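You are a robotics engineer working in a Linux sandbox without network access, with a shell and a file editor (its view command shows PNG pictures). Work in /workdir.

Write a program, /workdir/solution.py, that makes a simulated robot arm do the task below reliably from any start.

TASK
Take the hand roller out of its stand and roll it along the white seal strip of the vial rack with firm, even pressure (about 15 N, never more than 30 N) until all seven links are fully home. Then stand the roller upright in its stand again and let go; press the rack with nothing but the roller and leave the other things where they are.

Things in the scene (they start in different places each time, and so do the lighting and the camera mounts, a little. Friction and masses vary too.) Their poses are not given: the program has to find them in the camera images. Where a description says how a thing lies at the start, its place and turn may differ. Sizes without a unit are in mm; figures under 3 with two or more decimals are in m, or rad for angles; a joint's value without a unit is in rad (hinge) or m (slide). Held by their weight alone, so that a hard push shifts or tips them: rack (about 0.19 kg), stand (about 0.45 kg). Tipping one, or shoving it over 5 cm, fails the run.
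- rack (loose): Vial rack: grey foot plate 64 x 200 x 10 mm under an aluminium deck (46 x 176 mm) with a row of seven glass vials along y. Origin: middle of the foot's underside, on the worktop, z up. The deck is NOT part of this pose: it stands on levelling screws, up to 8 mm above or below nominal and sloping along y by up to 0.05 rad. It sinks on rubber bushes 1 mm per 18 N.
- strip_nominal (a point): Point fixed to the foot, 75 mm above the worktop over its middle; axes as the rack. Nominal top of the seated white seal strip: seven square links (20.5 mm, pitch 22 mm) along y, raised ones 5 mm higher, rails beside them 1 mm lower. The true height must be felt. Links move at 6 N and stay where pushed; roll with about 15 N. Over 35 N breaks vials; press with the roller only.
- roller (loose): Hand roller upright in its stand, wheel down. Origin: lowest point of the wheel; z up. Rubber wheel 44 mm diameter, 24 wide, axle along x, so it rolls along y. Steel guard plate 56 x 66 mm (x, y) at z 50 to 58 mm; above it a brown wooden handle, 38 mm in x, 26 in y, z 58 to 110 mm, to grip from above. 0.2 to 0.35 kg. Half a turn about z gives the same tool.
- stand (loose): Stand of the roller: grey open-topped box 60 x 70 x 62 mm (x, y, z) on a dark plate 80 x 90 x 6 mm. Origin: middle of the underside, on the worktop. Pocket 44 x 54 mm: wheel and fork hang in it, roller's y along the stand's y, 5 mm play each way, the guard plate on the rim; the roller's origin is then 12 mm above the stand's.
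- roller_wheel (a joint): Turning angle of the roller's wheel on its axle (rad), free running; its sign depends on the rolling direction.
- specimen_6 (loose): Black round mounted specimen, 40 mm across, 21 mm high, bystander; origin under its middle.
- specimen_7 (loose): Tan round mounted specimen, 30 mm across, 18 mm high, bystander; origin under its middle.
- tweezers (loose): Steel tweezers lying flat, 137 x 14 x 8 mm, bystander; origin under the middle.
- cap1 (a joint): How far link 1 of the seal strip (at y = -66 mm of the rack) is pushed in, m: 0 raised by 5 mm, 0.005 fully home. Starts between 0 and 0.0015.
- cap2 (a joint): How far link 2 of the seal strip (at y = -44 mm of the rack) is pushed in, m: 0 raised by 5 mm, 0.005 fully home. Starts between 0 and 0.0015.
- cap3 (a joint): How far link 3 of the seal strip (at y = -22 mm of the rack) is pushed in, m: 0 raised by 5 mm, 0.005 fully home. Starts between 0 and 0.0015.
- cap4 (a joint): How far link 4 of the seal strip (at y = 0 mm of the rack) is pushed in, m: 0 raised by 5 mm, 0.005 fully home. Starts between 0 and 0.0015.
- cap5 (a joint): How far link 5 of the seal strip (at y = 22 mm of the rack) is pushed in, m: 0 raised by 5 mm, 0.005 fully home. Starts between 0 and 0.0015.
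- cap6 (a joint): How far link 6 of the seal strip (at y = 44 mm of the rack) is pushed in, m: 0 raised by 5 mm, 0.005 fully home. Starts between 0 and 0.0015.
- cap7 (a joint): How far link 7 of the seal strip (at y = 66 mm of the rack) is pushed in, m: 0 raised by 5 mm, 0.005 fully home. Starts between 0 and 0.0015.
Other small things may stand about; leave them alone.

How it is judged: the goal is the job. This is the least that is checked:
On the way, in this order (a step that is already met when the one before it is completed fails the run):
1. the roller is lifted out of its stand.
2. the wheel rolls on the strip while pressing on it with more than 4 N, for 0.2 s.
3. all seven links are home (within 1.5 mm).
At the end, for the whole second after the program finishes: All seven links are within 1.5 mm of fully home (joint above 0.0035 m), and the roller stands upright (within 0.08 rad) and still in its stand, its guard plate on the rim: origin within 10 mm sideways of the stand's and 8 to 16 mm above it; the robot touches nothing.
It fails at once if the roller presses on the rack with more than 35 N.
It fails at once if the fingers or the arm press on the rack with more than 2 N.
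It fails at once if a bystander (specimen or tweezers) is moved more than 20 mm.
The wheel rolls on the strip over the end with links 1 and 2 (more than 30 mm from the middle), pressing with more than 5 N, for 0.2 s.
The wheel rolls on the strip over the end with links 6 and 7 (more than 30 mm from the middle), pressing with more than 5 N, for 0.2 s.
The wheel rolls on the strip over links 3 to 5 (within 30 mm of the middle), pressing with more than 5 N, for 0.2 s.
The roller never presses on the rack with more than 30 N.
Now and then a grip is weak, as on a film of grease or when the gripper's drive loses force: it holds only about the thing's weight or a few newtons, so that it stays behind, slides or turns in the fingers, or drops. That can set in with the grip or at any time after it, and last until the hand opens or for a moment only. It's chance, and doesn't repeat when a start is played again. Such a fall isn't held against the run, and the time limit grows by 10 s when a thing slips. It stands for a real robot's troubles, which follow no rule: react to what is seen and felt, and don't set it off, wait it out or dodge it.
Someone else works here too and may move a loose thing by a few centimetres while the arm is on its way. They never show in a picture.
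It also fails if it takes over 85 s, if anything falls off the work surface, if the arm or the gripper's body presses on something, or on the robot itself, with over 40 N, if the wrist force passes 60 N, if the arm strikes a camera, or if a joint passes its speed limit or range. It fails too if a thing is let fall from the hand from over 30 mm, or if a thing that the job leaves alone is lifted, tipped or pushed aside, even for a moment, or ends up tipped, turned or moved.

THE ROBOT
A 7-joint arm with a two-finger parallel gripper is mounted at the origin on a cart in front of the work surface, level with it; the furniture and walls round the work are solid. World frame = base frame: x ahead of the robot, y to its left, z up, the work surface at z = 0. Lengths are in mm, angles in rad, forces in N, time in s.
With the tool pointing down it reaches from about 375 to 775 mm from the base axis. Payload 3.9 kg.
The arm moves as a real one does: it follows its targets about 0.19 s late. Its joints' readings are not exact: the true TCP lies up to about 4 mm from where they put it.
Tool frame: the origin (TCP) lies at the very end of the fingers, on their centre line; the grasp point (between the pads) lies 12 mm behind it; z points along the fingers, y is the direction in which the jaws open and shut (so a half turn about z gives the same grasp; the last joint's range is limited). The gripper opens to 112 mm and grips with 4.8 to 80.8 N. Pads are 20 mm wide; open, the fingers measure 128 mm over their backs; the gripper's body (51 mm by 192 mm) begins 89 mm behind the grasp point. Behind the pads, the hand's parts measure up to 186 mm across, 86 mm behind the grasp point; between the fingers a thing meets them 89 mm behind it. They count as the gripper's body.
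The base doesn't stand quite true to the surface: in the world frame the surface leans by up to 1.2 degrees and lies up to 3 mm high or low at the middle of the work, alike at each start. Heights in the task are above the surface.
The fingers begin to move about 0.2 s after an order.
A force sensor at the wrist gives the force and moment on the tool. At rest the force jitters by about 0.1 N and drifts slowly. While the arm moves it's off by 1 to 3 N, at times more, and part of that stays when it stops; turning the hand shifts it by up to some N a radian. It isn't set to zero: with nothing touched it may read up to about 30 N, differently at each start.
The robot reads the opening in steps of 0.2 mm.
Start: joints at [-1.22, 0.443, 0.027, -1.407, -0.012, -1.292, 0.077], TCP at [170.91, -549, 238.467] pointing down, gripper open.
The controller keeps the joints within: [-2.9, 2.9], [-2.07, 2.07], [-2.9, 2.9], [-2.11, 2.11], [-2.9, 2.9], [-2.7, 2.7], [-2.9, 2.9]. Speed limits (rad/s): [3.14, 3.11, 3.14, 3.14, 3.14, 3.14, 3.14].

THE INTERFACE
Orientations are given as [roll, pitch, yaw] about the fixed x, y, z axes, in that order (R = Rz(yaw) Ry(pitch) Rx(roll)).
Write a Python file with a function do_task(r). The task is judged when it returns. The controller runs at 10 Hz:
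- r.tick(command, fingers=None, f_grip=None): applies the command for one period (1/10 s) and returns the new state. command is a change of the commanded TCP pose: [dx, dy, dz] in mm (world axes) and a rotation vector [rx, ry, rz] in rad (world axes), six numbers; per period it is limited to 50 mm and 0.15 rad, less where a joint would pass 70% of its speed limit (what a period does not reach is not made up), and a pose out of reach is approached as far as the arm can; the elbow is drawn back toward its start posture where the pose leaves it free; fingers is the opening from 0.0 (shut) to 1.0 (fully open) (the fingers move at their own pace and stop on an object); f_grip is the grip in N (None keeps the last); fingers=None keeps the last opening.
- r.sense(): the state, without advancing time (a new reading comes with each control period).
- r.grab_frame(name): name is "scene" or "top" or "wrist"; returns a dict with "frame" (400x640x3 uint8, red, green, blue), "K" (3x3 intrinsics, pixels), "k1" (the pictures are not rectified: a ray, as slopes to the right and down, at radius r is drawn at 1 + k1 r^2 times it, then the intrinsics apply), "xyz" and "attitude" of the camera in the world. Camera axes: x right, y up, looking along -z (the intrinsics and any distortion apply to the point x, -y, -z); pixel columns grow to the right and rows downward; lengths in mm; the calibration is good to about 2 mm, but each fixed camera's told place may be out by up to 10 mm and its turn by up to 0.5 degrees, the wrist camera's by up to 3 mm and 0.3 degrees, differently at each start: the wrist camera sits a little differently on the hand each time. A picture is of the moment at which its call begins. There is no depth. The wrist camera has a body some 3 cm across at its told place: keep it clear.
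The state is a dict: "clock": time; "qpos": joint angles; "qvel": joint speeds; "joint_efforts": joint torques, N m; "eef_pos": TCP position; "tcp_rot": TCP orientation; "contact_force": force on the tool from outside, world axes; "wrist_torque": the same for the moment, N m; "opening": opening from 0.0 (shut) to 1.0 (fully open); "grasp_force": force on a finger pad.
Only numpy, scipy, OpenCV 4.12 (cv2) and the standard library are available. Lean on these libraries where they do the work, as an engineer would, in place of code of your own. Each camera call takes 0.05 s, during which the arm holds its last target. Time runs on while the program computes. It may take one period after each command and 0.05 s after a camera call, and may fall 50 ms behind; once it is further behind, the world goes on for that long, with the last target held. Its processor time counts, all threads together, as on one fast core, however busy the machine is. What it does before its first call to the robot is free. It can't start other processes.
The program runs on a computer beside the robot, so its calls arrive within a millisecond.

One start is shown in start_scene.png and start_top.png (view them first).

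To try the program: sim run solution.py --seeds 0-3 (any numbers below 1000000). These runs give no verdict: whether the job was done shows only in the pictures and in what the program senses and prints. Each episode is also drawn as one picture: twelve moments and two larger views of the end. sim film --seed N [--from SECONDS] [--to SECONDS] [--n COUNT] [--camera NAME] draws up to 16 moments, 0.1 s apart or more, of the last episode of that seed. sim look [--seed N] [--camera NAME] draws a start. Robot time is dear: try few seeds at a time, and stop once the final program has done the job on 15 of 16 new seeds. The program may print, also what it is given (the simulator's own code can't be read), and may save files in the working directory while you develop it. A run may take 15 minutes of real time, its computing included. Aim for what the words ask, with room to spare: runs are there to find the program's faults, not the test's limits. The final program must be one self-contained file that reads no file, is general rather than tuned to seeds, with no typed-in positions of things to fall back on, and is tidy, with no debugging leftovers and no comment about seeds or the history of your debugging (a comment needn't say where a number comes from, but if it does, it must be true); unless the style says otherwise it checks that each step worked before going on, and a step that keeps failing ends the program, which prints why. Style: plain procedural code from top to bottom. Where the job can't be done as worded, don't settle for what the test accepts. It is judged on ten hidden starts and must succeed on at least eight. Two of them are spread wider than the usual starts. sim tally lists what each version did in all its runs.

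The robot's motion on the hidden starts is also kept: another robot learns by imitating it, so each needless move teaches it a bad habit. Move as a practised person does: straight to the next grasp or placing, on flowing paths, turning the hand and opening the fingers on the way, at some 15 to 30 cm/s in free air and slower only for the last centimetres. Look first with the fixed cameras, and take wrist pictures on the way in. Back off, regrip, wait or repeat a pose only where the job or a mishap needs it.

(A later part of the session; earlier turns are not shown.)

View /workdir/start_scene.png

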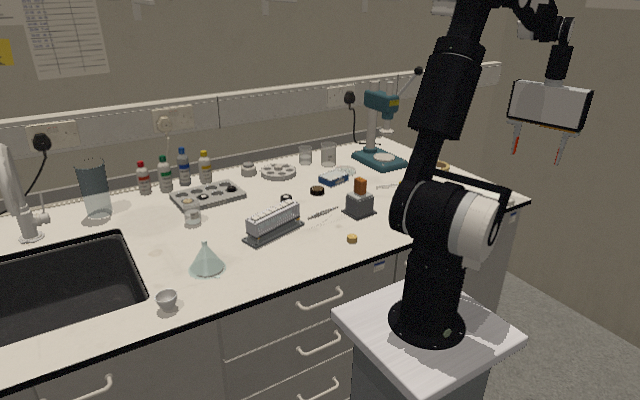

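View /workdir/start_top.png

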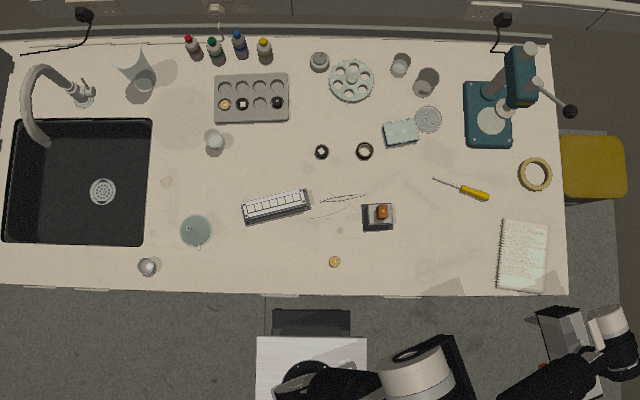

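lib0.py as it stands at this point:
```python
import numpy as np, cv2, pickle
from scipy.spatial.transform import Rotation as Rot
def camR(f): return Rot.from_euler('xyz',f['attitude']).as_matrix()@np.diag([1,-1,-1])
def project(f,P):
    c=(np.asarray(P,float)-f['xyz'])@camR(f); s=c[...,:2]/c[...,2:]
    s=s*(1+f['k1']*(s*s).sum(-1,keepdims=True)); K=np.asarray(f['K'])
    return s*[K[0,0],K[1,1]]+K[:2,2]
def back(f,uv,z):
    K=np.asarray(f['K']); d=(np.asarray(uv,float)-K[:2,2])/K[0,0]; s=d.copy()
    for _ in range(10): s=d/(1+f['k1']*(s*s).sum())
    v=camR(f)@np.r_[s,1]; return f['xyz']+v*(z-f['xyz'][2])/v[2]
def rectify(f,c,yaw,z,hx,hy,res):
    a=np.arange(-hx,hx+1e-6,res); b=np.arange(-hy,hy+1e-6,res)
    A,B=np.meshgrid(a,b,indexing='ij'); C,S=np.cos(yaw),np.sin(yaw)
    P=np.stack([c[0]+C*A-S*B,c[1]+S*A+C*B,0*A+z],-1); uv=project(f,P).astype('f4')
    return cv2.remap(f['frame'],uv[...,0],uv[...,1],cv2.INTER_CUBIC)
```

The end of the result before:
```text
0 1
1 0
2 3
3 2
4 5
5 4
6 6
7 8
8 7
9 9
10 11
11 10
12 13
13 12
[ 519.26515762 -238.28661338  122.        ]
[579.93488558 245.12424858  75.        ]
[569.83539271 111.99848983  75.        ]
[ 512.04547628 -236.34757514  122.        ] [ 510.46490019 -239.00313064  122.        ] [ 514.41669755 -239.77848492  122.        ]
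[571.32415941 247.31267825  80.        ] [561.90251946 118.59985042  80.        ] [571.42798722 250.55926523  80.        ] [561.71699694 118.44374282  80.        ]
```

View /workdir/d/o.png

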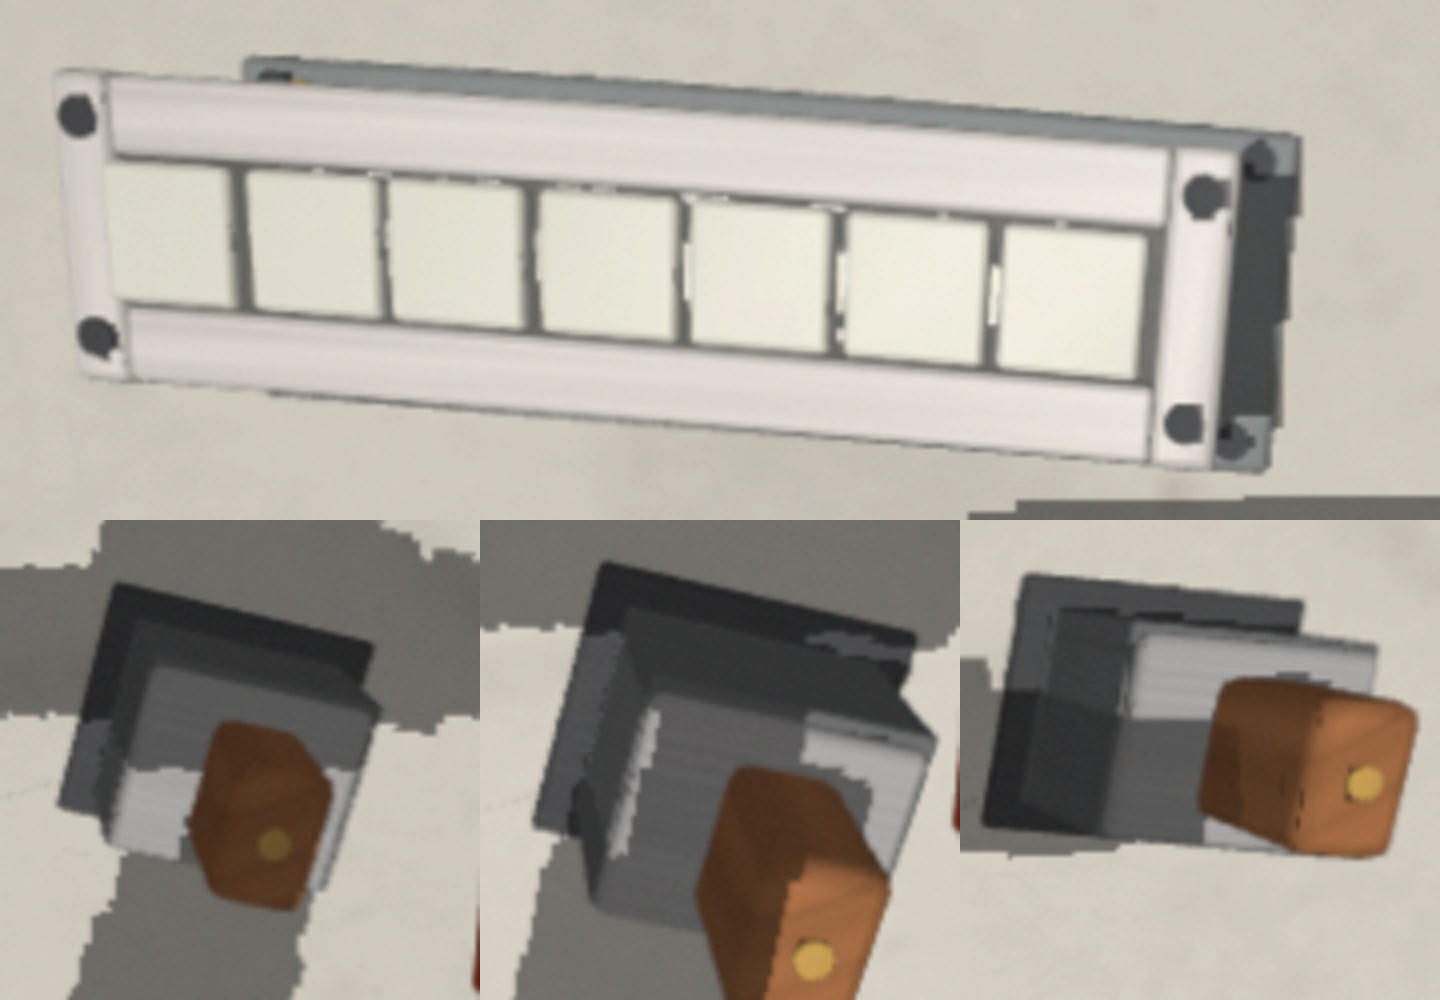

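```bash
cd /workdir; cat > ex2.py <<'E'
import numpy as np, pickle
from scipy.spatial.transform import Rotation as Rot
def do_task(r):
    L=[];F=[]
    s=r.sense(); cmd=np.r_[s['eef_pos'],s['tcp_rot'][2]]
    def step(p,tag='',**k):
        nonlocal cmd
        d=p-cmd; cmd=p.copy()
        s=r.tick([*d[:3],0,0,d[3]],**k); L.append((cmd.copy(),s,tag)); return s
    def go(t,v=250,wait=4,**k):
        a=cmd.copy(); t=np.array(t,float); n=int(max(np.linalg.norm(t[:3]-a[:3])/v*15,abs(t[3]-a[3])*15,4))
        for i in range(1,n+1+wait):
            u=min(i/n,1); u=u*u*(3-2*u); step(a+(t-a)*u,**k)
    def pic():
        F.append((r.sense(),r.grab_frame('wrist'),r.grab_frame('top'),r.grab_frame('scene')))
    S=[512.5,-238.5]; sy=-.097; ry=-.074; R=np.array([566.5,183]); e=np.array([-np.sin(ry),np.cos(ry)])
    go([*S,160,sy],fingers=.55);pic()
    go([*S,76,sy],v=120);pic()
    go([*S,76,sy],fingers=0,f_grip=60,wait=6);pic()
    go([*S,160,sy],v=120);pic()
    go([*(R-e*160),180,ry]);pic()
    go([*(R-e*66),160,ry],wait=6);pic()
    f0=r.sense()['contact_force'].copy()
    for i in range(80):
        s=step(cmd+[0,0,-.5,0],'down')
        if s['contact_force'][2]-f0[2]>12: break
    for i in range(8): step(cmd,'hold')
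    pic()
    for i in range(88):
        f=r.sense()['contact_force'][2]-f0[2]
        step(cmd+[*(e*1.5),np.clip((f-15)*.02,-.5,.5),0],'roll')
    pic()
    go(cmd+[0,0,35,0]);pic()
    go([S[0],S[1]+100,170,sy]);pic()
    go([*S,150,sy]);pic()
    go([*S,79,sy],v=60);
    go([*S,79,sy],fingers=.55)
    go([*S,160,sy]);pic()
    pickle.dump((L,F),open('/workdir/d/ex2.pkl','wb'))
E
sim run ex2.py --seeds 0; python3 -c "
from lib0 import *
np.set_printoptions(precision=2,suppress=True,linewidth=200)
L,F=pickle.load(open('d/ex2.pkl','rb'))
for c,s,t in L[35:]:
  if t or s['clock']<8.5:print(t,round(s['clock'],2),c[1:3],s['eef_pos']-c[:3],s['contact_force'],s['wrist_torque'],round(s['opening']*112,1),round(s['grasp_force'],1))
I=[f[1]['frame'][...,::-1] for f in F]
cv2.imwrite('d/o.png',cv2.convertScaleAbs(np.vstack([np.hstack(I[i:i+3]) for i in (0,3,6,9)]),alpha=1.4))
"
```

View /workdir/d/o.png

```text
seed 0: ran (36.0 s)
  peaks (forces smoothed over 0.04 s; joint_speed as a share of its limit): {'wrist_N': 20.17, 'joint_speed': 0.16}
seed 0 drawn, picture: /workdir/pics/film_16_0.png
1 run
 3.75 [-238.5   130.43] [ 2.61 -1.61 20.7 ] [  0.92   5.67 -11.17] [0.08 0.02 0.02] 61.6 0.0
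 3.85 [-238.5  118. ] [ 1.56 -1.08 22.88] [  1.2    5.42 -10.81] [0.09 0.03 0.01] 61.6 0.0
 3.95 [-238.5   105.57] [ 0.91 -0.74 23.52] [  0.71   6.02 -11.5 ] [0.09 0.02 0.01] 61.6 0.0
 4.05 [-238.5    94.14] [ 0.54 -0.57 22.69] [  0.94   5.63 -11.2 ] [0.1  0.01 0.01] 61.6 0.0
 4.15 [-238.5    84.74] [ 0.29 -0.42 20.09] [  0.95   5.25 -11.57] [0.11 0.01 0.03] 61.6 0.0
 4.25 [-238.5    78.35] [ 0.1  -0.32 15.72] [  1.07   4.99 -11.  ] [ 0.1  -0.    0.01] 61.6 0.0
 4.35 [-238.5   76. ] [-0.06 -0.25  9.54] [  0.73   5.08 -12.29] [0.08 0.01 0.01] 61.6 0.0
 4.45 [-238.5   76. ] [-0.14 -0.21  4.14] [  1.09   5.9  -12.01] [0.1  0.   0.01] 61.6 0.0
 4.55 [-238.5   76. ] [-0.07 -0.3   1.81] [  1.05   5.89 -11.36] [0.1  0.01 0.01] 61.6 0.0
 4.65 [-238.5   76. ] [-0.12 -0.28  1.1 ] [  0.86   5.65 -11.28] [0.1  0.01 0.  ] 61.6 0.0
 4.75 [-238.5   76. ] [-0.56 -0.13  0.63] [  0.68   5.31 -10.89] [0.1  0.01 0.01] 61.6 0.0
 5.0 [-238.5   76. ] [-1.48  0.26 -0.13] [  0.71   5.59 -11.3 ] [0.09 0.02 0.01] 61.6 0.0
 5.1 [-238.5   76. ] [-1.58  0.33 -0.25] [  0.71   5.57 -10.92] [ 0.11 -0.01  0.01] 61.6 0.3
 5.2 [-238.5   76. ] [-1.09  0.09 -0.02] [  0.54   5.24 -11.45] [0.09 0.02 0.01] 54.0 0.0
 5.3 [-238.5   76. ] [-0.6  -0.12  0.25] [  0.9    5.55 -11.36] [0.08 0.01 0.01] 41.9 0.0
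 5.4 [-238.5   76. ] [-0.24 -0.1   0.34] [  0.51   6.23 -11.72] [0.17 0.02 0.02] 29.6 0.2
 5.5 [-238.5   76. ] [-0.16 -0.22  0.38] [  0.36   5.79 -11.89] [ 0.11  0.09 -0.  ] 25.6 60.0
 5.6 [-238.5   76. ] [-0.05 -0.27  0.41] [  0.46   5.51 -12.6 ] [0.11 0.05 0.01] 25.6 60.0
 5.7 [-238.5   76. ] [-0.02 -0.35  0.41] [  0.55   5.61 -13.21] [0.09 0.04 0.01] 25.8 60.0
 5.8 [-238.5   76. ] [ 0.1  -0.34  0.42] [  0.78   5.56 -13.6 ] [0.09 0.01 0.01] 25.8 60.0
 5.9 [-238.5   76. ] [ 0.16 -0.4   0.46] [  0.83   5.44 -13.42] [ 0.09 -0.    0.02] 25.8 60.0
 6.15 [-238.5    78.35] [ 0.33 -0.48 -1.72] [  0.87   5.59 -13.57] [0.1  0.03 0.01] 25.8 60.0
 6.25 [-238.5    84.74] [ 0.8  -0.55 -7.67] [  1.12   5.33 -13.69] [ 0.07 -0.04  0.01] 25.8 60.0
 6.35 [-238.5    94.14] [ -0.34  -0.11 -15.83] [  0.91   5.6  -13.89] [ 0.09 -0.01  0.01] 25.8 60.0
 6.45 [-238.5   105.57] [ -1.22   0.21 -22.  ] [  0.59   5.98 -14.61] [0.11 0.02 0.02] 25.8 60.0
 6.55 [-238.5  118. ] [ -0.67  -0.1  -23.72] [ -0.18   4.84 -14.16] [0.1  0.02 0.  ] 25.8 60.0
 6.65 [-238.5   130.43] [ -0.05  -0.35 -23.34] [  1.57   5.35 -13.84] [0.07 0.   0.01] 25.8 60.0
 6.75 [-238.5   141.86] [  0.24  -0.47 -21.76] [  0.83   5.37 -13.28] [0.1  0.02 0.03] 25.8 60.0
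 6.85 [-238.5   151.26] [  0.33  -0.51 -18.91] [  1.69   5.51 -12.72] [0.09 0.01 0.01] 25.8 60.0
 6.95 [-238.5   157.65] [  0.37  -0.54 -14.49] [  0.49   5.54 -12.76] [0.08 0.02 0.01] 25.8 60.0
 7.05 [-238.5  160. ] [ 0.38 -0.51 -8.33] [  0.82   5.13 -12.68] [0.09 0.02 0.03] 25.8 60.0
 7.15 [-238.5  160. ] [ 0.31 -0.5  -2.96] [  0.96   5.98 -12.49] [0.09 0.02 0.02] 25.8 60.0
 7.25 [-238.5  160. ] [ 0.13 -0.44 -0.65] [  0.9    5.81 -13.85] [ 0.09  0.01 -0.  ] 25.8 60.0
 7.35 [-238.5  160. ] [-0.03 -0.31  0.02] [  1.18   5.72 -13.49] [0.09 0.02 0.01] 25.8 60.0
 7.45 [-238.5  160. ] [-0.08 -0.33  0.35] [  1.08   5.53 -13.7 ] [0.09 0.01 0.  ] 25.8 60.0
 7.7 [-235.16  160.25] [-0.53 -3.64  0.48] [  1.01   5.54 -13.8 ] [0.08 0.02 0.01] 25.8 60.0
 7.8 [-225.77  160.97] [ -1.53 -11.77  -0.19] [  1.12   5.46 -14.07] [0.03 0.02 0.02] 25.8 60.0
 7.9 [-211.26  162.08] [ -1.63 -21.79   0.14] [  1.29   5.28 -12.93] [-0.02 -0.04  0.01] 25.8 60.0
 8.0 [-192.55  163.51] [ -3.14 -30.19  -0.2 ] [  0.14   4.7  -13.4 ] [0.02 0.03 0.01] 25.8 60.0
 8.1 [-170.59  165.19] [ -5.67 -36.86  -1.23] [  0.81   5.22 -13.17] [0.04 0.03 0.  ] 25.8 60.0
 8.2 [-146.3   167.04] [ -7.44 -42.74  -1.77] [ -0.21   5.71 -13.23] [0.05 0.03 0.01] 25.8 60.0
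 8.3 [-120.61  169.  ] [ -8.49 -47.71  -1.87] [  1.4    4.88 -13.5 ] [0.06 0.02 0.02] 25.8 60.0
 8.4 [-94.45 171.  ] [ -8.72 -50.76  -1.89] [  0.6    4.76 -12.45] [0.04 0.04 0.01] 25.8 60.0
down 11.0 [117.18 159.5 ] [ 0.22 -0.83  1.23] [  1.01   5.7  -13.74] [0.11 0.01 0.02] 25.8 60.0
down 11.1 [117.18 159.  ] [ 0.18 -0.58  1.5 ] [  0.8    5.32 -13.62] [0.09 0.02 0.01] 25.8 60.0
down 11.2 [117.18 158.5 ] [ 0.14 -0.49  1.59] [  0.62   5.69 -13.75] [0.1  0.02 0.01] 25.8 60.0
down 11.3 [117.18 158.  ] [ 0.16 -0.46  1.63] [  0.48   5.39 -13.56] [0.09 0.03 0.02] 25.8 60.0
down 11.4 [117.18 157.5 ] [ 0.19 -0.42  1.66] [  0.5    5.45 -13.56] [0.1  0.02 0.  ] 25.8 60.0
down 11.5 [117.18 157.  ] [ 0.24 -0.34  1.71] [  0.56   5.61 -14.11] [0.09 0.03 0.02] 25.8 60.0
down 11.6 [117.18 156.5 ] [ 0.32 -0.34  1.75] [  0.55   5.63 -13.61] [0.08 0.02 0.  ] 25.8 60.0
down 11.7 [117.18 156.  ] [ 0.43 -0.25  1.84] [  0.66   5.48 -13.64] [0.09 0.02 0.01] 25.8 60.0
down 11.8 [117.18 155.5 ] [ 0.51 -0.23  1.88] [  0.96   5.64 -13.46] [ 0.09 -0.    0.01] 25.8 60.0
down 11.9 [117.18 155.  ] [ 0.64 -0.22  1.98] [  1.13   5.47 -13.71] [0.09 0.02 0.01] 25.8 60.0
down 12.0 [117.18 154.5 ] [ 0.73 -0.16  2.04] [  1.06   5.46 -13.75] [0.09 0.01 0.01] 25.8 60.0
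down 12.1 [117.18 154.  ] [ 0.86 -0.17  2.13] [  0.92   5.44 -13.8 ] [0.1  0.   0.01] 25.8 60.0
down 12.2 [117.18 153.5 ] [ 0.97 -0.11  2.2 ] [  1.04   5.49 -13.5 ] [0.09 0.02 0.01] 25.8 60.0
down 12.3 [117.18 153.  ] [ 1.13 -0.06  2.31] [  0.65   5.81 -13.73] [0.11 0.02 0.02] 25.8 60.0
down 12.4 [117.18 152.5 ] [ 1.25 -0.06  2.4 ] [  0.48   5.8  -13.5 ] [0.1  0.02 0.  ] 25.8 60.0
down 12.5 [117.18 152.  ] [ 0.87 -0.12  2.15] [  1.01   5.9  -13.48] [0.1  0.01 0.02] 25.8 60.0
down 12.6 [117.18 151.5 ] [ 0.44 -0.27  1.85] [  1.2    5.88 -13.32] [0.1  0.01 0.  ] 25.8 60.0
down 12.7 [117.18 151.  ] [ 0.28 -0.28  1.72] [  0.95   5.58 -13.53] [0.09 0.01 0.01] 25.8 60.0
down 12.8 [117.18 150.5 ] [ 0.17 -0.31  1.65] [  0.96   5.96 -13.43] [ 0.11  0.   -0.01] 25.8 60.0
down 12.9 [117.18 150.  ] [ 0.1  -0.36  1.62] [  0.99   5.77 -13.45] [0.09 0.01 0.01] 25.8 60.0
down 13.0 [117.18 149.5 ] [ 0.07 -0.33  1.6 ] [  1.1    5.39 -13.42] [0.1  0.   0.01] 25.8 60.0
down 13.1 [117.18 149.  ] [ 0.08 -0.37  1.59] [  1.12   5.75 -13.59] [0.11 0.01 0.01] 25.8 60.0
down 13.2 [117.18 148.5 ] [ 0.04 -0.38  1.55] [  0.98   5.63 -13.18] [0.09 0.   0.01] 25.8 60.0
down 13.3 [117.18 148.  ] [ 0.06 -0.36  1.59] [  0.96   5.25 -13.78] [0.08 0.01 0.01] 25.8 60.0
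down 13.4 [117.18 147.5 ] [ 0.04 -0.37  1.57] [  0.63   5.48 -13.46] [0.09 0.02 0.01] 25.8 60.0
down 13.5 [117.18 147.  ] [ 0.03 -0.38  1.57] [  0.5    5.67 -13.44] [0.1  0.02 0.01] 25.8 60.0
down 13.6 [117.18 146.5 ] [ 0.01 -0.39  1.54] [  0.55   5.55 -13.47] [0.1  0.01 0.02] 25.8 60.0
down 13.7 [117.18 146.  ] [ 0.03 -0.37  1.56] [  0.77   5.45 -13.52] [0.09 0.02 0.01] 25.8 60.0
down 13.8 [117.18 145.5 ] [ 0.04 -0.37  1.57] [  0.66   5.3  -13.35] [0.09 0.01 0.01] 25.8 60.0
down 13.9 [117.18 145.  ] [ 0.02 -0.38  1.55] [  0.57   5.58 -13.29] [0.1  0.02 0.01] 25.8 60.0
down 14.0 [117.18 144.5 ] [ 0.05 -0.38  1.57] [  0.67   5.86 -13.21] [0.1  0.02 0.02] 25.8 60.0
down 14.1 [117.18 144.  ] [ 0.06 -0.35  1.58] [  0.5    5.85 -13.05] [0.1  0.01 0.02] 25.8 60.0
down 14.2 [117.18 143.5 ] [ 0.05 -0.37  1.57] [  0.74   5.77 -13.38] [0.1  0.03 0.01] 25.8 60.0
down 14.3 [117.18 143.  ] [ 0.02 -0.37  1.55] [  0.7    5.81 -13.35] [0.1  0.01 0.01] 25.8 60.0
down 14.4 [117.18 142.5 ] [ 0.04 -0.37  1.59] [  0.87   5.36 -13.54] [0.1  0.01 0.01] 25.8 60.0
down 14.5 [117.18 142.  ] [ 0.02 -0.36  1.56] [  0.76   5.72 -13.29] [0.09 0.01 0.01] 25.8 60.0
down 14.6 [117.18 141.5 ] [ 0.03 -0.39  1.58] [  0.73   5.66 -13.39] [0.09 0.01 0.02] 25.8 60.0
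down 14.7 [117.18 141.  ] [ 0.13 -0.43  1.72] [  0.63   5.43 -11.2 ] [0.08 0.08 0.01] 25.8 60.0
down 14.8 [117.18 140.5 ] [ 0.23 -0.4   2.  ] [ 0.19  5.53 -9.03] [0.11 0.17 0.01] 25.8 60.0
down 14.9 [117.18 140.  ] [ 0.29 -0.33  2.18] [-0.16  5.5  -7.56] [0.13 0.23 0.01] 25.6 60.0
down 15.0 [117.18 139.5 ] [ 0.26 -0.32  2.07] [-0.04  5.6  -7.63] [0.13 0.21 0.01] 25.6 60.0
down 15.1 [117.18 139.  ] [ 0.25 -0.32  1.9 ] [ 0.26  5.94 -7.22] [0.13 0.17 0.02] 25.6 60.0
down 15.2 [117.18 138.5 ] [ 0.24 -0.34  1.78] [ 0.21  5.42 -7.34] [0.12 0.14 0.02] 25.6 60.0
down 15.3 [117.18 138.  ] [ 0.25 -0.36  1.71] [ 0.5   5.47 -7.5 ] [0.11 0.09 0.01] 25.6 60.0
down 15.4 [117.18 137.5 ] [ 0.21 -0.38  1.64] [ 0.57  5.47 -7.39] [0.11 0.06 0.01] 25.8 60.0
down 15.5 [117.18 137.  ] [ 0.22 -0.38  1.66] [ 0.73  5.34 -7.44] [0.1  0.02 0.01] 25.6 60.0
down 15.6 [117.18 136.5 ] [ 0.21 -0.38  1.61] [ 0.92  5.12 -7.4 ] [ 0.1  -0.01  0.02] 25.6 60.0
down 15.7 [117.18 136.  ] [ 0.18 -0.38  1.62] [ 1.12  5.62 -7.45] [ 0.11 -0.05  0.01] 25.6 60.0
down 15.8 [117.18 135.5 ] [ 0.23 -0.37  1.74] [ 0.88  5.84 -5.3 ] [0.13 0.03 0.  ] 25.6 60.0
down 15.9 [117.18 135.  ] [ 0.31 -0.36  2.05] [ 0.46  5.88 -3.33] [0.15 0.15 0.02] 25.6 60.0
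down 16.0 [117.18 134.5 ] [ 0.36 -0.31  2.34] [ 0.04  6.07 -1.11] [0.18 0.27 0.01] 25.6 60.0
hold 16.1 [117.18 134.5 ] [ 0.41 -0.31  2.15] [-0.18  6.22  0.85] [0.21 0.37 0.01] 25.6 60.0
hold 16.2 [117.18 134.5 ] [ 0.45 -0.3   2.04] [-0.63  6.11  1.48] [0.21 0.43 0.02] 25.6 60.0
hold 16.3 [117.18 134.5 ] [ 0.45 -0.28  2.03] [-0.64  6.08  1.74] [0.22 0.44 0.02] 25.6 60.0
hold 16.4 [117.18 134.5 ] [ 0.44 -0.26  2.02] [-0.89  6.13  1.97] [0.22 0.43 0.  ] 25.6 60.0
hold 16.5 [117.18 134.5 ] [ 0.43 -0.27  1.98] [-0.67  6.29  2.07] [0.22 0.42 0.01] 25.6 60.0
hold 16.6 [117.18 134.5 ] [ 0.42 -0.28  1.99] [-0.63  6.19  2.43] [0.23 0.41 0.01] 25.6 60.0
hold 16.7 [117.18 134.5 ] [ 0.4  -0.28  1.97] [-0.59  6.28  2.34] [0.23 0.4  0.01] 25.6 60.0
hold 16.8 [117.18 134.5 ] [ 0.41 -0.25  1.96] [-0.47  6.32  2.63] [0.24 0.39 0.02] 25.6 60.0
roll 17.05 [118.68 134.52] [ 0.29 -1.8   1.91] [-0.34  6.01  2.77] [0.2  0.34 0.01] 25.6 60.0
roll 17.15 [120.17 134.54] [ 0.06 -2.82  1.79] [0.03 6.02 3.77] [0.18 0.15 0.01] 25.6 60.0
roll 17.25 [121.67 134.58] [-0.1  -3.39  1.6 ] [0.7  5.16 5.47] [-0.04 -0.06  0.  ] 25.8 60.0
roll 17.35 [123.16 134.66] [-0.4  -4.17  1.39] [1.97 2.24 7.27] [-0.78 -0.34 -0.01] 25.8 60.0
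roll 17.45 [124.66 134.77] [-0.63 -5.18  1.17] [2.52 1.38 8.53] [-0.95 -0.6  -0.  ] 25.8 60.0
roll 17.55 [126.16 134.9 ] [-0.5  -5.36  1.06] [1.93 2.01 7.11] [-0.88 -0.35  0.01] 25.8 60.0
roll 17.65 [127.65 135.01] [-0.4  -5.3   0.95] [1.27 2.8  6.75] [-0.67 -0.19  0.01] 25.8 60.0
roll 17.75 [129.15 135.11] [-0.32 -5.23  0.82] [0.54 3.64 6.79] [-0.45 -0.04  0.02] 25.8 60.0
roll 17.85 [130.64 135.21] [-0.22 -5.1   0.7 ] [0.32 4.68 6.24] [-0.27  0.12  0.01] 25.8 60.0
roll 17.95 [132.14 135.3 ] [-0.11 -5.03  0.59] [-0.21  5.27  6.5 ] [-0.13  0.28  0.02] 25.8 60.0
roll 18.05 [133.64 135.4 ] [-0.09 -4.97  0.49] [-0.13  5.59  5.72] [0.09 0.28 0.02] 25.8 60.0
roll 18.15 [135.13 135.48] [-0.08 -4.97  0.38] [-0.03  5.78  4.42] [0.15 0.22 0.02] 25.6 60.0
roll 18.25 [136.63 135.53] [-0.1  -5.04  0.34] [-0.37  5.24  3.85] [0.09 0.19 0.02] 25.8 60.0
roll 18.35 [138.12 135.58] [-0.12 -5.17  0.31] [0.32 5.4  3.62] [0.11 0.17 0.01] 25.6 60.0
roll 18.45 [139.62 135.62] [-0.12 -5.23  0.27] [0.01 5.65 3.38] [0.16 0.15 0.03] 25.6 60.0
roll 18.55 [141.11 135.65] [-0.11 -5.32  0.26] [0.23 5.9  3.24] [0.16 0.13 0.03] 25.6 60.0
roll 18.65 [142.61 135.68] [-0.14 -5.45  0.23] [0.25 6.12 2.1 ] [0.18 0.12 0.02] 25.6 60.0
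roll 18.75 [144.11 135.69] [-0.13 -5.57  0.2 ] [0.31 5.75 2.16] [0.17 0.1  0.02] 25.6 60.0
roll 18.85 [145.6 135.7] [-0.19 -5.73  0.14] [0.42 5.34 1.97] [-0.03  0.09  0.02] 25.8 60.0
roll 18.95 [147.1 135.7] [-0.33 -6.32  0.17] [1.03 1.65 2.6 ] [-0.94 -0.01  0.01] 25.8 60.0
roll 19.05 [148.59 135.72] [-0.38 -6.77  0.18] [1.09 1.07 2.55] [-1.03 -0.02  0.01] 25.8 60.0
roll 19.15 [150.09 135.74] [-0.37 -6.95  0.12] [0.86 1.78 2.24] [-0.86  0.    0.01] 25.8 60.0
roll 19.25 [151.59 135.75] [-0.33 -6.94  0.09] [0.41 3.1  1.8 ] [-0.62  0.01  0.01] 25.8 60.0
roll 19.35 [153.08 135.75] [-0.31 -6.9   0.08] [0.54 3.25 0.72] [-0.48  0.02  0.01] 25.8 60.0
roll 19.45 [154.58 135.73] [-0.29 -6.91  0.06] [0.49 4.18 0.9 ] [-0.33  0.01  0.02] 25.8 60.0
roll 19.55 [156.07 135.71] [-0.27 -6.91  0.05] [0.91 4.57 0.37] [-0.18 -0.01  0.02] 25.8 60.0
roll 19.65 [157.57 135.69] [-0.23 -6.97  0.03] [0.88 5.46 0.52] [-0.04  0.01  0.01] 25.8 60.0
roll 19.75 [159.07 135.66] [-0.22 -6.79 -0.04] [ 0.6   5.56 -0.13] [ 0.1  -0.02  0.03] 25.8 60.0
roll 19.85 [160.56 135.62] [-0.21 -6.31 -0.03] [ 0.73  5.35 -0.45] [ 0.08 -0.06  0.02] 25.8 60.0
roll 19.95 [162.06 135.58] [-0.2  -6.22 -0.04] [ 0.84  5.45 -0.01] [ 0.14 -0.06  0.03] 25.6 60.0
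roll 20.05 [163.55 135.55] [-0.18 -6.11 -0.05] [ 0.93  5.73 -0.47] [ 0.14 -0.07  0.03] 25.6 60.0
roll 20.15 [165.05 135.5 ] [-0.16 -6.03 -0.04] [ 1.34  5.58 -0.04] [ 0.15 -0.09  0.02] 25.6 60.0
roll 20.25 [166.55 135.47] [-0.16 -6.02 -0.07] [ 1.1   5.75 -0.5 ] [ 0.14 -0.11  0.03] 25.6 60.0
roll 20.35 [168.04 135.42] [-0.14 -5.91 -0.05] [ 1.13  5.62 -0.44] [ 0.14 -0.12  0.03] 25.6 60.0
roll 20.45 [169.54 135.38] [-0.3  -6.22 -0.04] [1.27 3.54 0.2 ] [-0.49 -0.14  0.02] 25.8 60.0
roll 20.55 [171.03 135.35] [-0.39 -7.24 -0.01] [1.2  1.69 0.5 ] [-0.89 -0.09  0.  ] 25.8 60.0
roll 20.65 [172.53 135.33] [-0.37 -7.72 -0.02] [1.31 1.79 0.43] [-0.89 -0.06 -0.  ] 25.8 60.0
roll 20.75 [174.02 135.3 ] [-0.37 -7.84 -0.05] [0.73 2.53 0.36] [-0.72 -0.02  0.  ] 25.8 60.0
roll 20.85 [175.52 135.27] [-0.33 -7.86 -0.05] [0.78 2.85 0.57] [-0.56 -0.    0.  ] 25.8 60.0
roll 20.95 [177.02 135.25] [-0.3  -7.27 -0.11] [ 0.7   3.97 -0.15] [-0.32 -0.05  0.01] 25.8 60.0
roll 21.05 [178.51 135.21] [-0.26 -6.71 -0.12] [ 0.83  4.61 -0.4 ] [-0.17 -0.08  0.01] 25.8 60.0
roll 21.15 [180.01 135.17] [-0.2  -6.35 -0.1 ] [ 1.43  5.53 -0.87] [ 0.03 -0.12  0.02] 25.8 60.0
roll 21.25 [181.5  135.12] [-0.17 -6.07 -0.18] [ 1.64  5.53 -0.87] [ 0.07 -0.15  0.02] 25.8 60.0
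roll 21.35 [183.   135.07] [-0.14 -5.93 -0.16] [ 1.25  5.65 -0.76] [ 0.12 -0.16  0.02] 25.6 60.0
roll 21.45 [184.5  135.02] [-0.15 -5.81 -0.16] [ 1.44  5.93 -1.1 ] [ 0.15 -0.17  0.02] 25.6 60.0
roll 21.55 [185.99 134.96] [-0.13 -5.72 -0.15] [ 1.03  6.25 -1.18] [ 0.14 -0.2   0.02] 25.6 60.0
roll 21.65 [187.49 134.9 ] [-0.13 -5.63 -0.14] [ 1.56  6.28 -1.3 ] [ 0.14 -0.21  0.02] 25.6 60.0
roll 21.75 [188.98 134.84] [-0.13 -5.55 -0.13] [ 1.69  6.53 -1.28] [ 0.15 -0.23  0.02] 25.6 60.0
roll 21.85 [190.48 134.78] [-0.16 -6.24 -0.09] [ 1.75  4.21 -0.29] [-0.3  -0.17  0.02] 25.8 60.0
roll 21.95 [191.98 134.74] [-0.29 -7.2  -0.1 ] [1.08 2.22 0.14] [-0.85 -0.09  0.01] 25.8 60.0
roll 22.05 [193.47 134.71] [-0.36 -7.94 -0.12] [0.76 1.48 0.46] [-1.03 -0.05  0.  ] 25.8 60.0
roll 22.15 [194.97 134.69] [-0.34 -8.28 -0.1 ] [ 0.67  1.84 -0.16] [-0.96 -0.   -0.  ] 25.8 60.0
roll 22.25 [196.46 134.65] [-0.28 -8.31 -0.1 ] [ 0.29  2.45 -0.23] [-0.73  0.02 -0.01] 25.8 60.0
roll 22.35 [197.96 134.61] [-0.26 -7.68 -0.14] [ 0.8   3.92 -0.57] [-0.51 -0.04 -0.  ] 25.8 60.0
roll 22.45 [199.45 134.57] [-0.18 -7.08 -0.15] [ 1.1   4.53 -0.64] [-0.29 -0.08  0.  ] 25.8 60.0
roll 22.55 [200.95 134.52] [-0.15 -6.67 -0.16] [ 1.06  4.65 -1.41] [-0.13 -0.11  0.01] 25.8 60.0
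roll 22.65 [202.45 134.46] [-0.11 -6.31 -0.18] [ 0.96  5.36 -1.63] [ 0.08 -0.13  0.01] 25.6 60.0
roll 22.75 [203.94 134.39] [-0.11 -6.   -0.19] [ 1.45  5.63 -1.65] [ 0.07 -0.18  0.02] 25.8 60.0
roll 22.85 [205.44 134.32] [-0.07 -5.91 -0.16] [ 1.7   6.11 -1.59] [ 0.14 -0.17  0.01] 25.6 60.0
roll 22.95 [206.93 134.26] [-0.1  -5.73 -0.2 ] [ 1.23  6.03 -1.4 ] [ 0.13 -0.2   0.02] 25.6 60.0
roll 23.05 [208.43 134.19] [-0.08 -5.64 -0.17] [ 1.08  5.36 -0.9 ] [ 0.13 -0.21  0.01] 25.6 60.0
roll 23.15 [209.93 134.14] [-0.06 -5.57 -0.17] [ 1.6   5.88 -1.49] [ 0.15 -0.24  0.01] 25.6 60.0
roll 23.25 [211.42 134.08] [-0.02 -5.78 -0.16] [ 1.28  5.8  -1.27] [ 0.14 -0.18  0.02] 25.6 60.0
roll 23.35 [212.92 134.02] [-0.01 -5.74 -0.15] [ 1.57  6.01 -1.45] [ 0.13 -0.18  0.02] 25.6 60.0
roll 23.45 [214.41 133.95] [-0.12 -6.42 -0.16] [ 1.09  3.8  -0.84] [-0.39 -0.16  0.02] 25.8 60.0
roll 23.55 [215.91 133.9 ] [-0.16 -7.38 -0.13] [ 1.32  2.37 -0.31] [-0.8  -0.12  0.01] 25.8 60.0
roll 23.65 [217.41 133.86] [-0.16 -7.85 -0.14] [ 0.65  1.88 -0.47] [-0.79 -0.06  0.01] 25.8 60.0
roll 23.75 [218.9  133.82] [-0.14 -7.98 -0.13] [ 0.4   2.9  -0.48] [-0.65 -0.    0.01] 25.8 60.0
roll 23.85 [220.4  133.78] [-0.12 -7.44 -0.14] [ 1.27  3.9  -0.67] [-0.43 -0.07  0.  ] 25.8 60.0
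roll 23.95 [221.89 133.73] [-0.06 -6.88 -0.14] [ 1.62  4.4  -1.25] [-0.23 -0.11  0.01] 25.8 60.0
roll 24.05 [223.39 133.67] [-0.05 -6.46 -0.17] [ 1.19  5.33 -1.82] [-0.06 -0.13  0.01] 25.8 60.0
roll 24.15 [224.89 133.6 ] [-0.02 -6.04 -0.22] [ 1.46  5.81 -1.63] [ 0.11 -0.18  0.02] 25.6 60.0
roll 24.25 [226.38 133.53] [-0.03 -5.8  -0.21] [ 2.03  5.65 -1.41] [ 0.09 -0.22  0.01] 25.6 60.0
roll 24.35 [227.88 133.47] [ 0.03 -5.71 -0.18] [ 1.74  5.52 -1.32] [ 0.13 -0.23  0.01] 25.6 60.0
roll 24.45 [229.37 133.41] [ 0.05 -5.64 -0.19] [ 1.18  5.44 -1.49] [ 0.15 -0.19  0.01] 25.6 60.0
roll 24.55 [230.87 133.34] [ 0.05 -5.77 -0.18] [ 1.48  5.89 -1.52] [ 0.15 -0.19  0.02] 25.6 60.0
roll 24.65 [232.36 133.28] [ 0.06 -5.76 -0.18] [ 1.01  6.01 -1.35] [ 0.14 -0.2   0.01] 25.6 60.0
roll 24.75 [233.86 133.22] [ 0.06 -5.78 -0.2 ] [ 0.84  5.68 -1.68] [ 0.1  -0.19  0.02] 25.8 60.0
roll 24.85 [235.36 133.15] [ 0.01 -6.6  -0.17] [ 1.21  3.6  -1.19] [-0.46 -0.17  0.01] 25.8 60.0
roll 24.95 [236.85 133.09] [-0.09 -7.59 -0.18] [ 1.03  1.82 -0.69] [-0.93 -0.11  0.  ] 25.8 60.0
roll 25.05 [238.35 133.04] [-0.07 -8.22 -0.15] [ 1.02  1.47 -0.64] [-0.99 -0.06 -0.01] 25.8 60.0
roll 25.15 [239.84 133.  ] [-0.04 -8.46 -0.15] [ 0.63  1.87 -0.63] [-0.85 -0.   -0.  ] 25.8 60.0
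roll 25.25 [241.34 132.95] [-0.01 -7.99 -0.17] [ 1.28  2.16 -0.61] [-0.61 -0.06  0.  ] 25.8 60.0
roll 25.35 [242.84 132.9 ] [ 0.02 -7.23 -0.18] [ 0.5   3.89 -1.07] [-0.36 -0.1   0.01] 25.8 60.0
roll 25.45 [244.33 132.85] [ 0.08 -6.75 -0.17] [ 1.29  4.62 -1.34] [-0.18 -0.14  0.  ] 25.8 60.0
roll 25.55 [245.83 132.79] [ 0.09 -6.34 -0.2 ] [ 1.37  4.86 -1.69] [ 0.01 -0.15  0.01] 25.8 60.0
roll 25.65 [247.32 132.72] [ 0.11 -5.94 -0.23] [ 1.57  5.53 -1.99] [ 0.09 -0.23  0.01] 25.8 60.0
roll 25.75 [248.82 132.65] [ 0.12 -5.78 -0.23] [ 1.37  5.7  -1.16] [ 0.12 -0.25  0.01] 25.6 60.0
```

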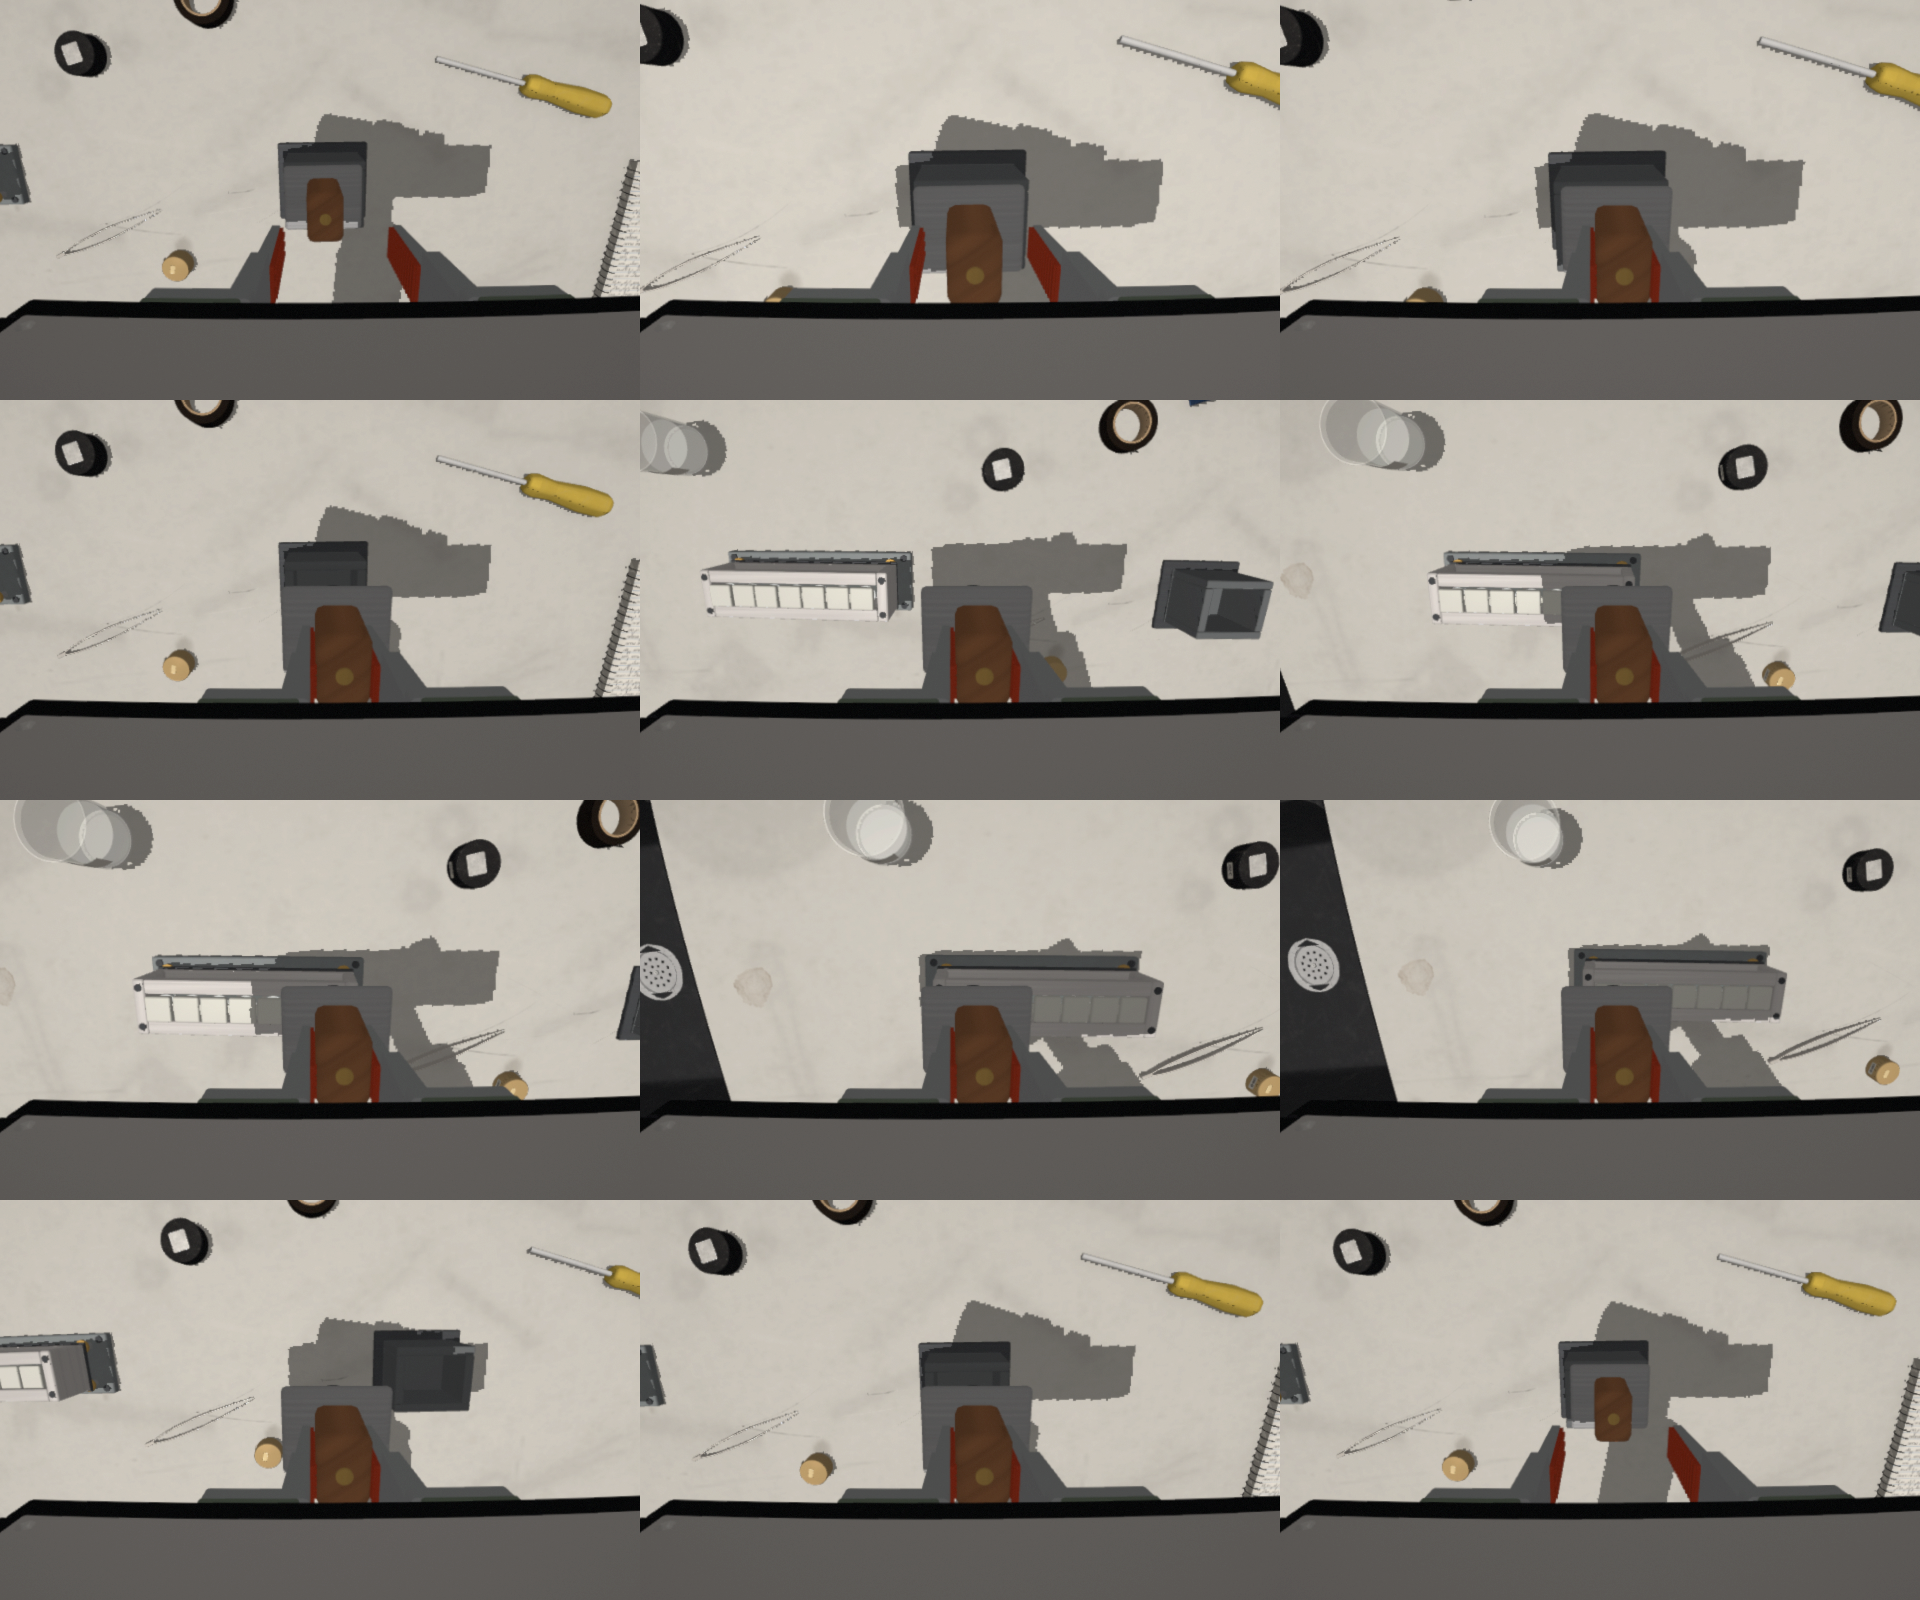

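```bash
cd /workdir; python3 -c "
from lib0 import *
L,F=pickle.load(open('d/ex1.pkl','rb'));L2,F2=pickle.load(open('d/ex2.pkl','rb'))
a=rectify(F[5][1],(566.5,183),-.074,74,40,110,.2)
b=rectify(F2[8][1],(566.5,183),-.074,10,40,110,.2)
for im in (a,b):
  for y in range(0,1101,50): im[:8,y]=255
  for x in range(0,401,50): im[x,:8]=255
z=lambda f,x,y,w,h,s:cv2.resize(f['frame'][y:y+h,x:x+w],None,fx=s,fy=s,interpolation=cv2.INTER_CUBIC)
c=np.hstack([z(F2[4][1],260,170,150,150,4),z(F2[4][1],505,130,125,150,4),np.zeros((600,1,3),'u1')])
cv2.imwrite('d/o.png',cv2.convertScaleAbs(np.vstack([a,b,c])[...,::-1],alpha=1.7))
W=[]
for i in range(14):
  f=pickle.load(open(f'd/start{i}.pkl','rb'))['wrist']['frame'].astype(float)
  m=(f[...,0]>2*f[...,1])&(f[...,0]>25); m[:200]=0
  o=[]
  for sl in (slice(150,300),slice(380,520)):
    v,u=np.nonzero(m[:,sl]); o+=[u.mean()+sl.start,v.min()]
  print(i,np.round(o,1),(o[0]+o[2])/2,f[m].mean(0).round())
f=F2[4][1]['frame']; print(f[230,340],f[260,350],f[277,345],f[280,376],f[200,340])
"
```

View /workdir/d/o.png

```text
0 [227.1 228.  452.4 227. ] 339.7112262725705 [87. 30. 18.]
1 [221.6 227.  446.8 227. ] 334.19641723156167 [100.  39.  28.]
2 [227.  227.  451.1 228. ] 339.02776204871657 [85. 28. 16.]
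3 [225.2 225.  451.6 225. ] 338.4077842322238 [94. 33. 20.]
4 [226.3 225.  449.  222. ] 337.66707062814555 [95. 38. 29.]
5 [227.5 220.  451.4 221. ] 339.43449202750145 [96. 32. 19.]
6 [226.2 226.  454.1 226. ] 340.13307425646997 [94. 31. 18.]
7 [223.9 225.  449.8 225. ] 336.8553910052224 [71. 23. 13.]
8 [223.5 226.  449.4 226. ] 336.44415336203673 [98. 32. 19.]
9 [219.9 258.  454.1 226. ] 337.01800049148096 [94. 40. 31.]
10 [222.9 226.  445.4 226. ] 334.1143391600262 [97. 32. 19.]
11 [228.3 227.  451.3 228. ] 339.762214781746 [126.  42.  26.]
12 [224.  224.  451.7 224. ] 337.8567046589774 [102.  35.  21.]
13 [228. 226. 455. 226.] 341.4816777406768 [98. 41. 30.]
[55 35 21] [57 37 23] [75 58 31] [72 22 13] [64 63 64]
```

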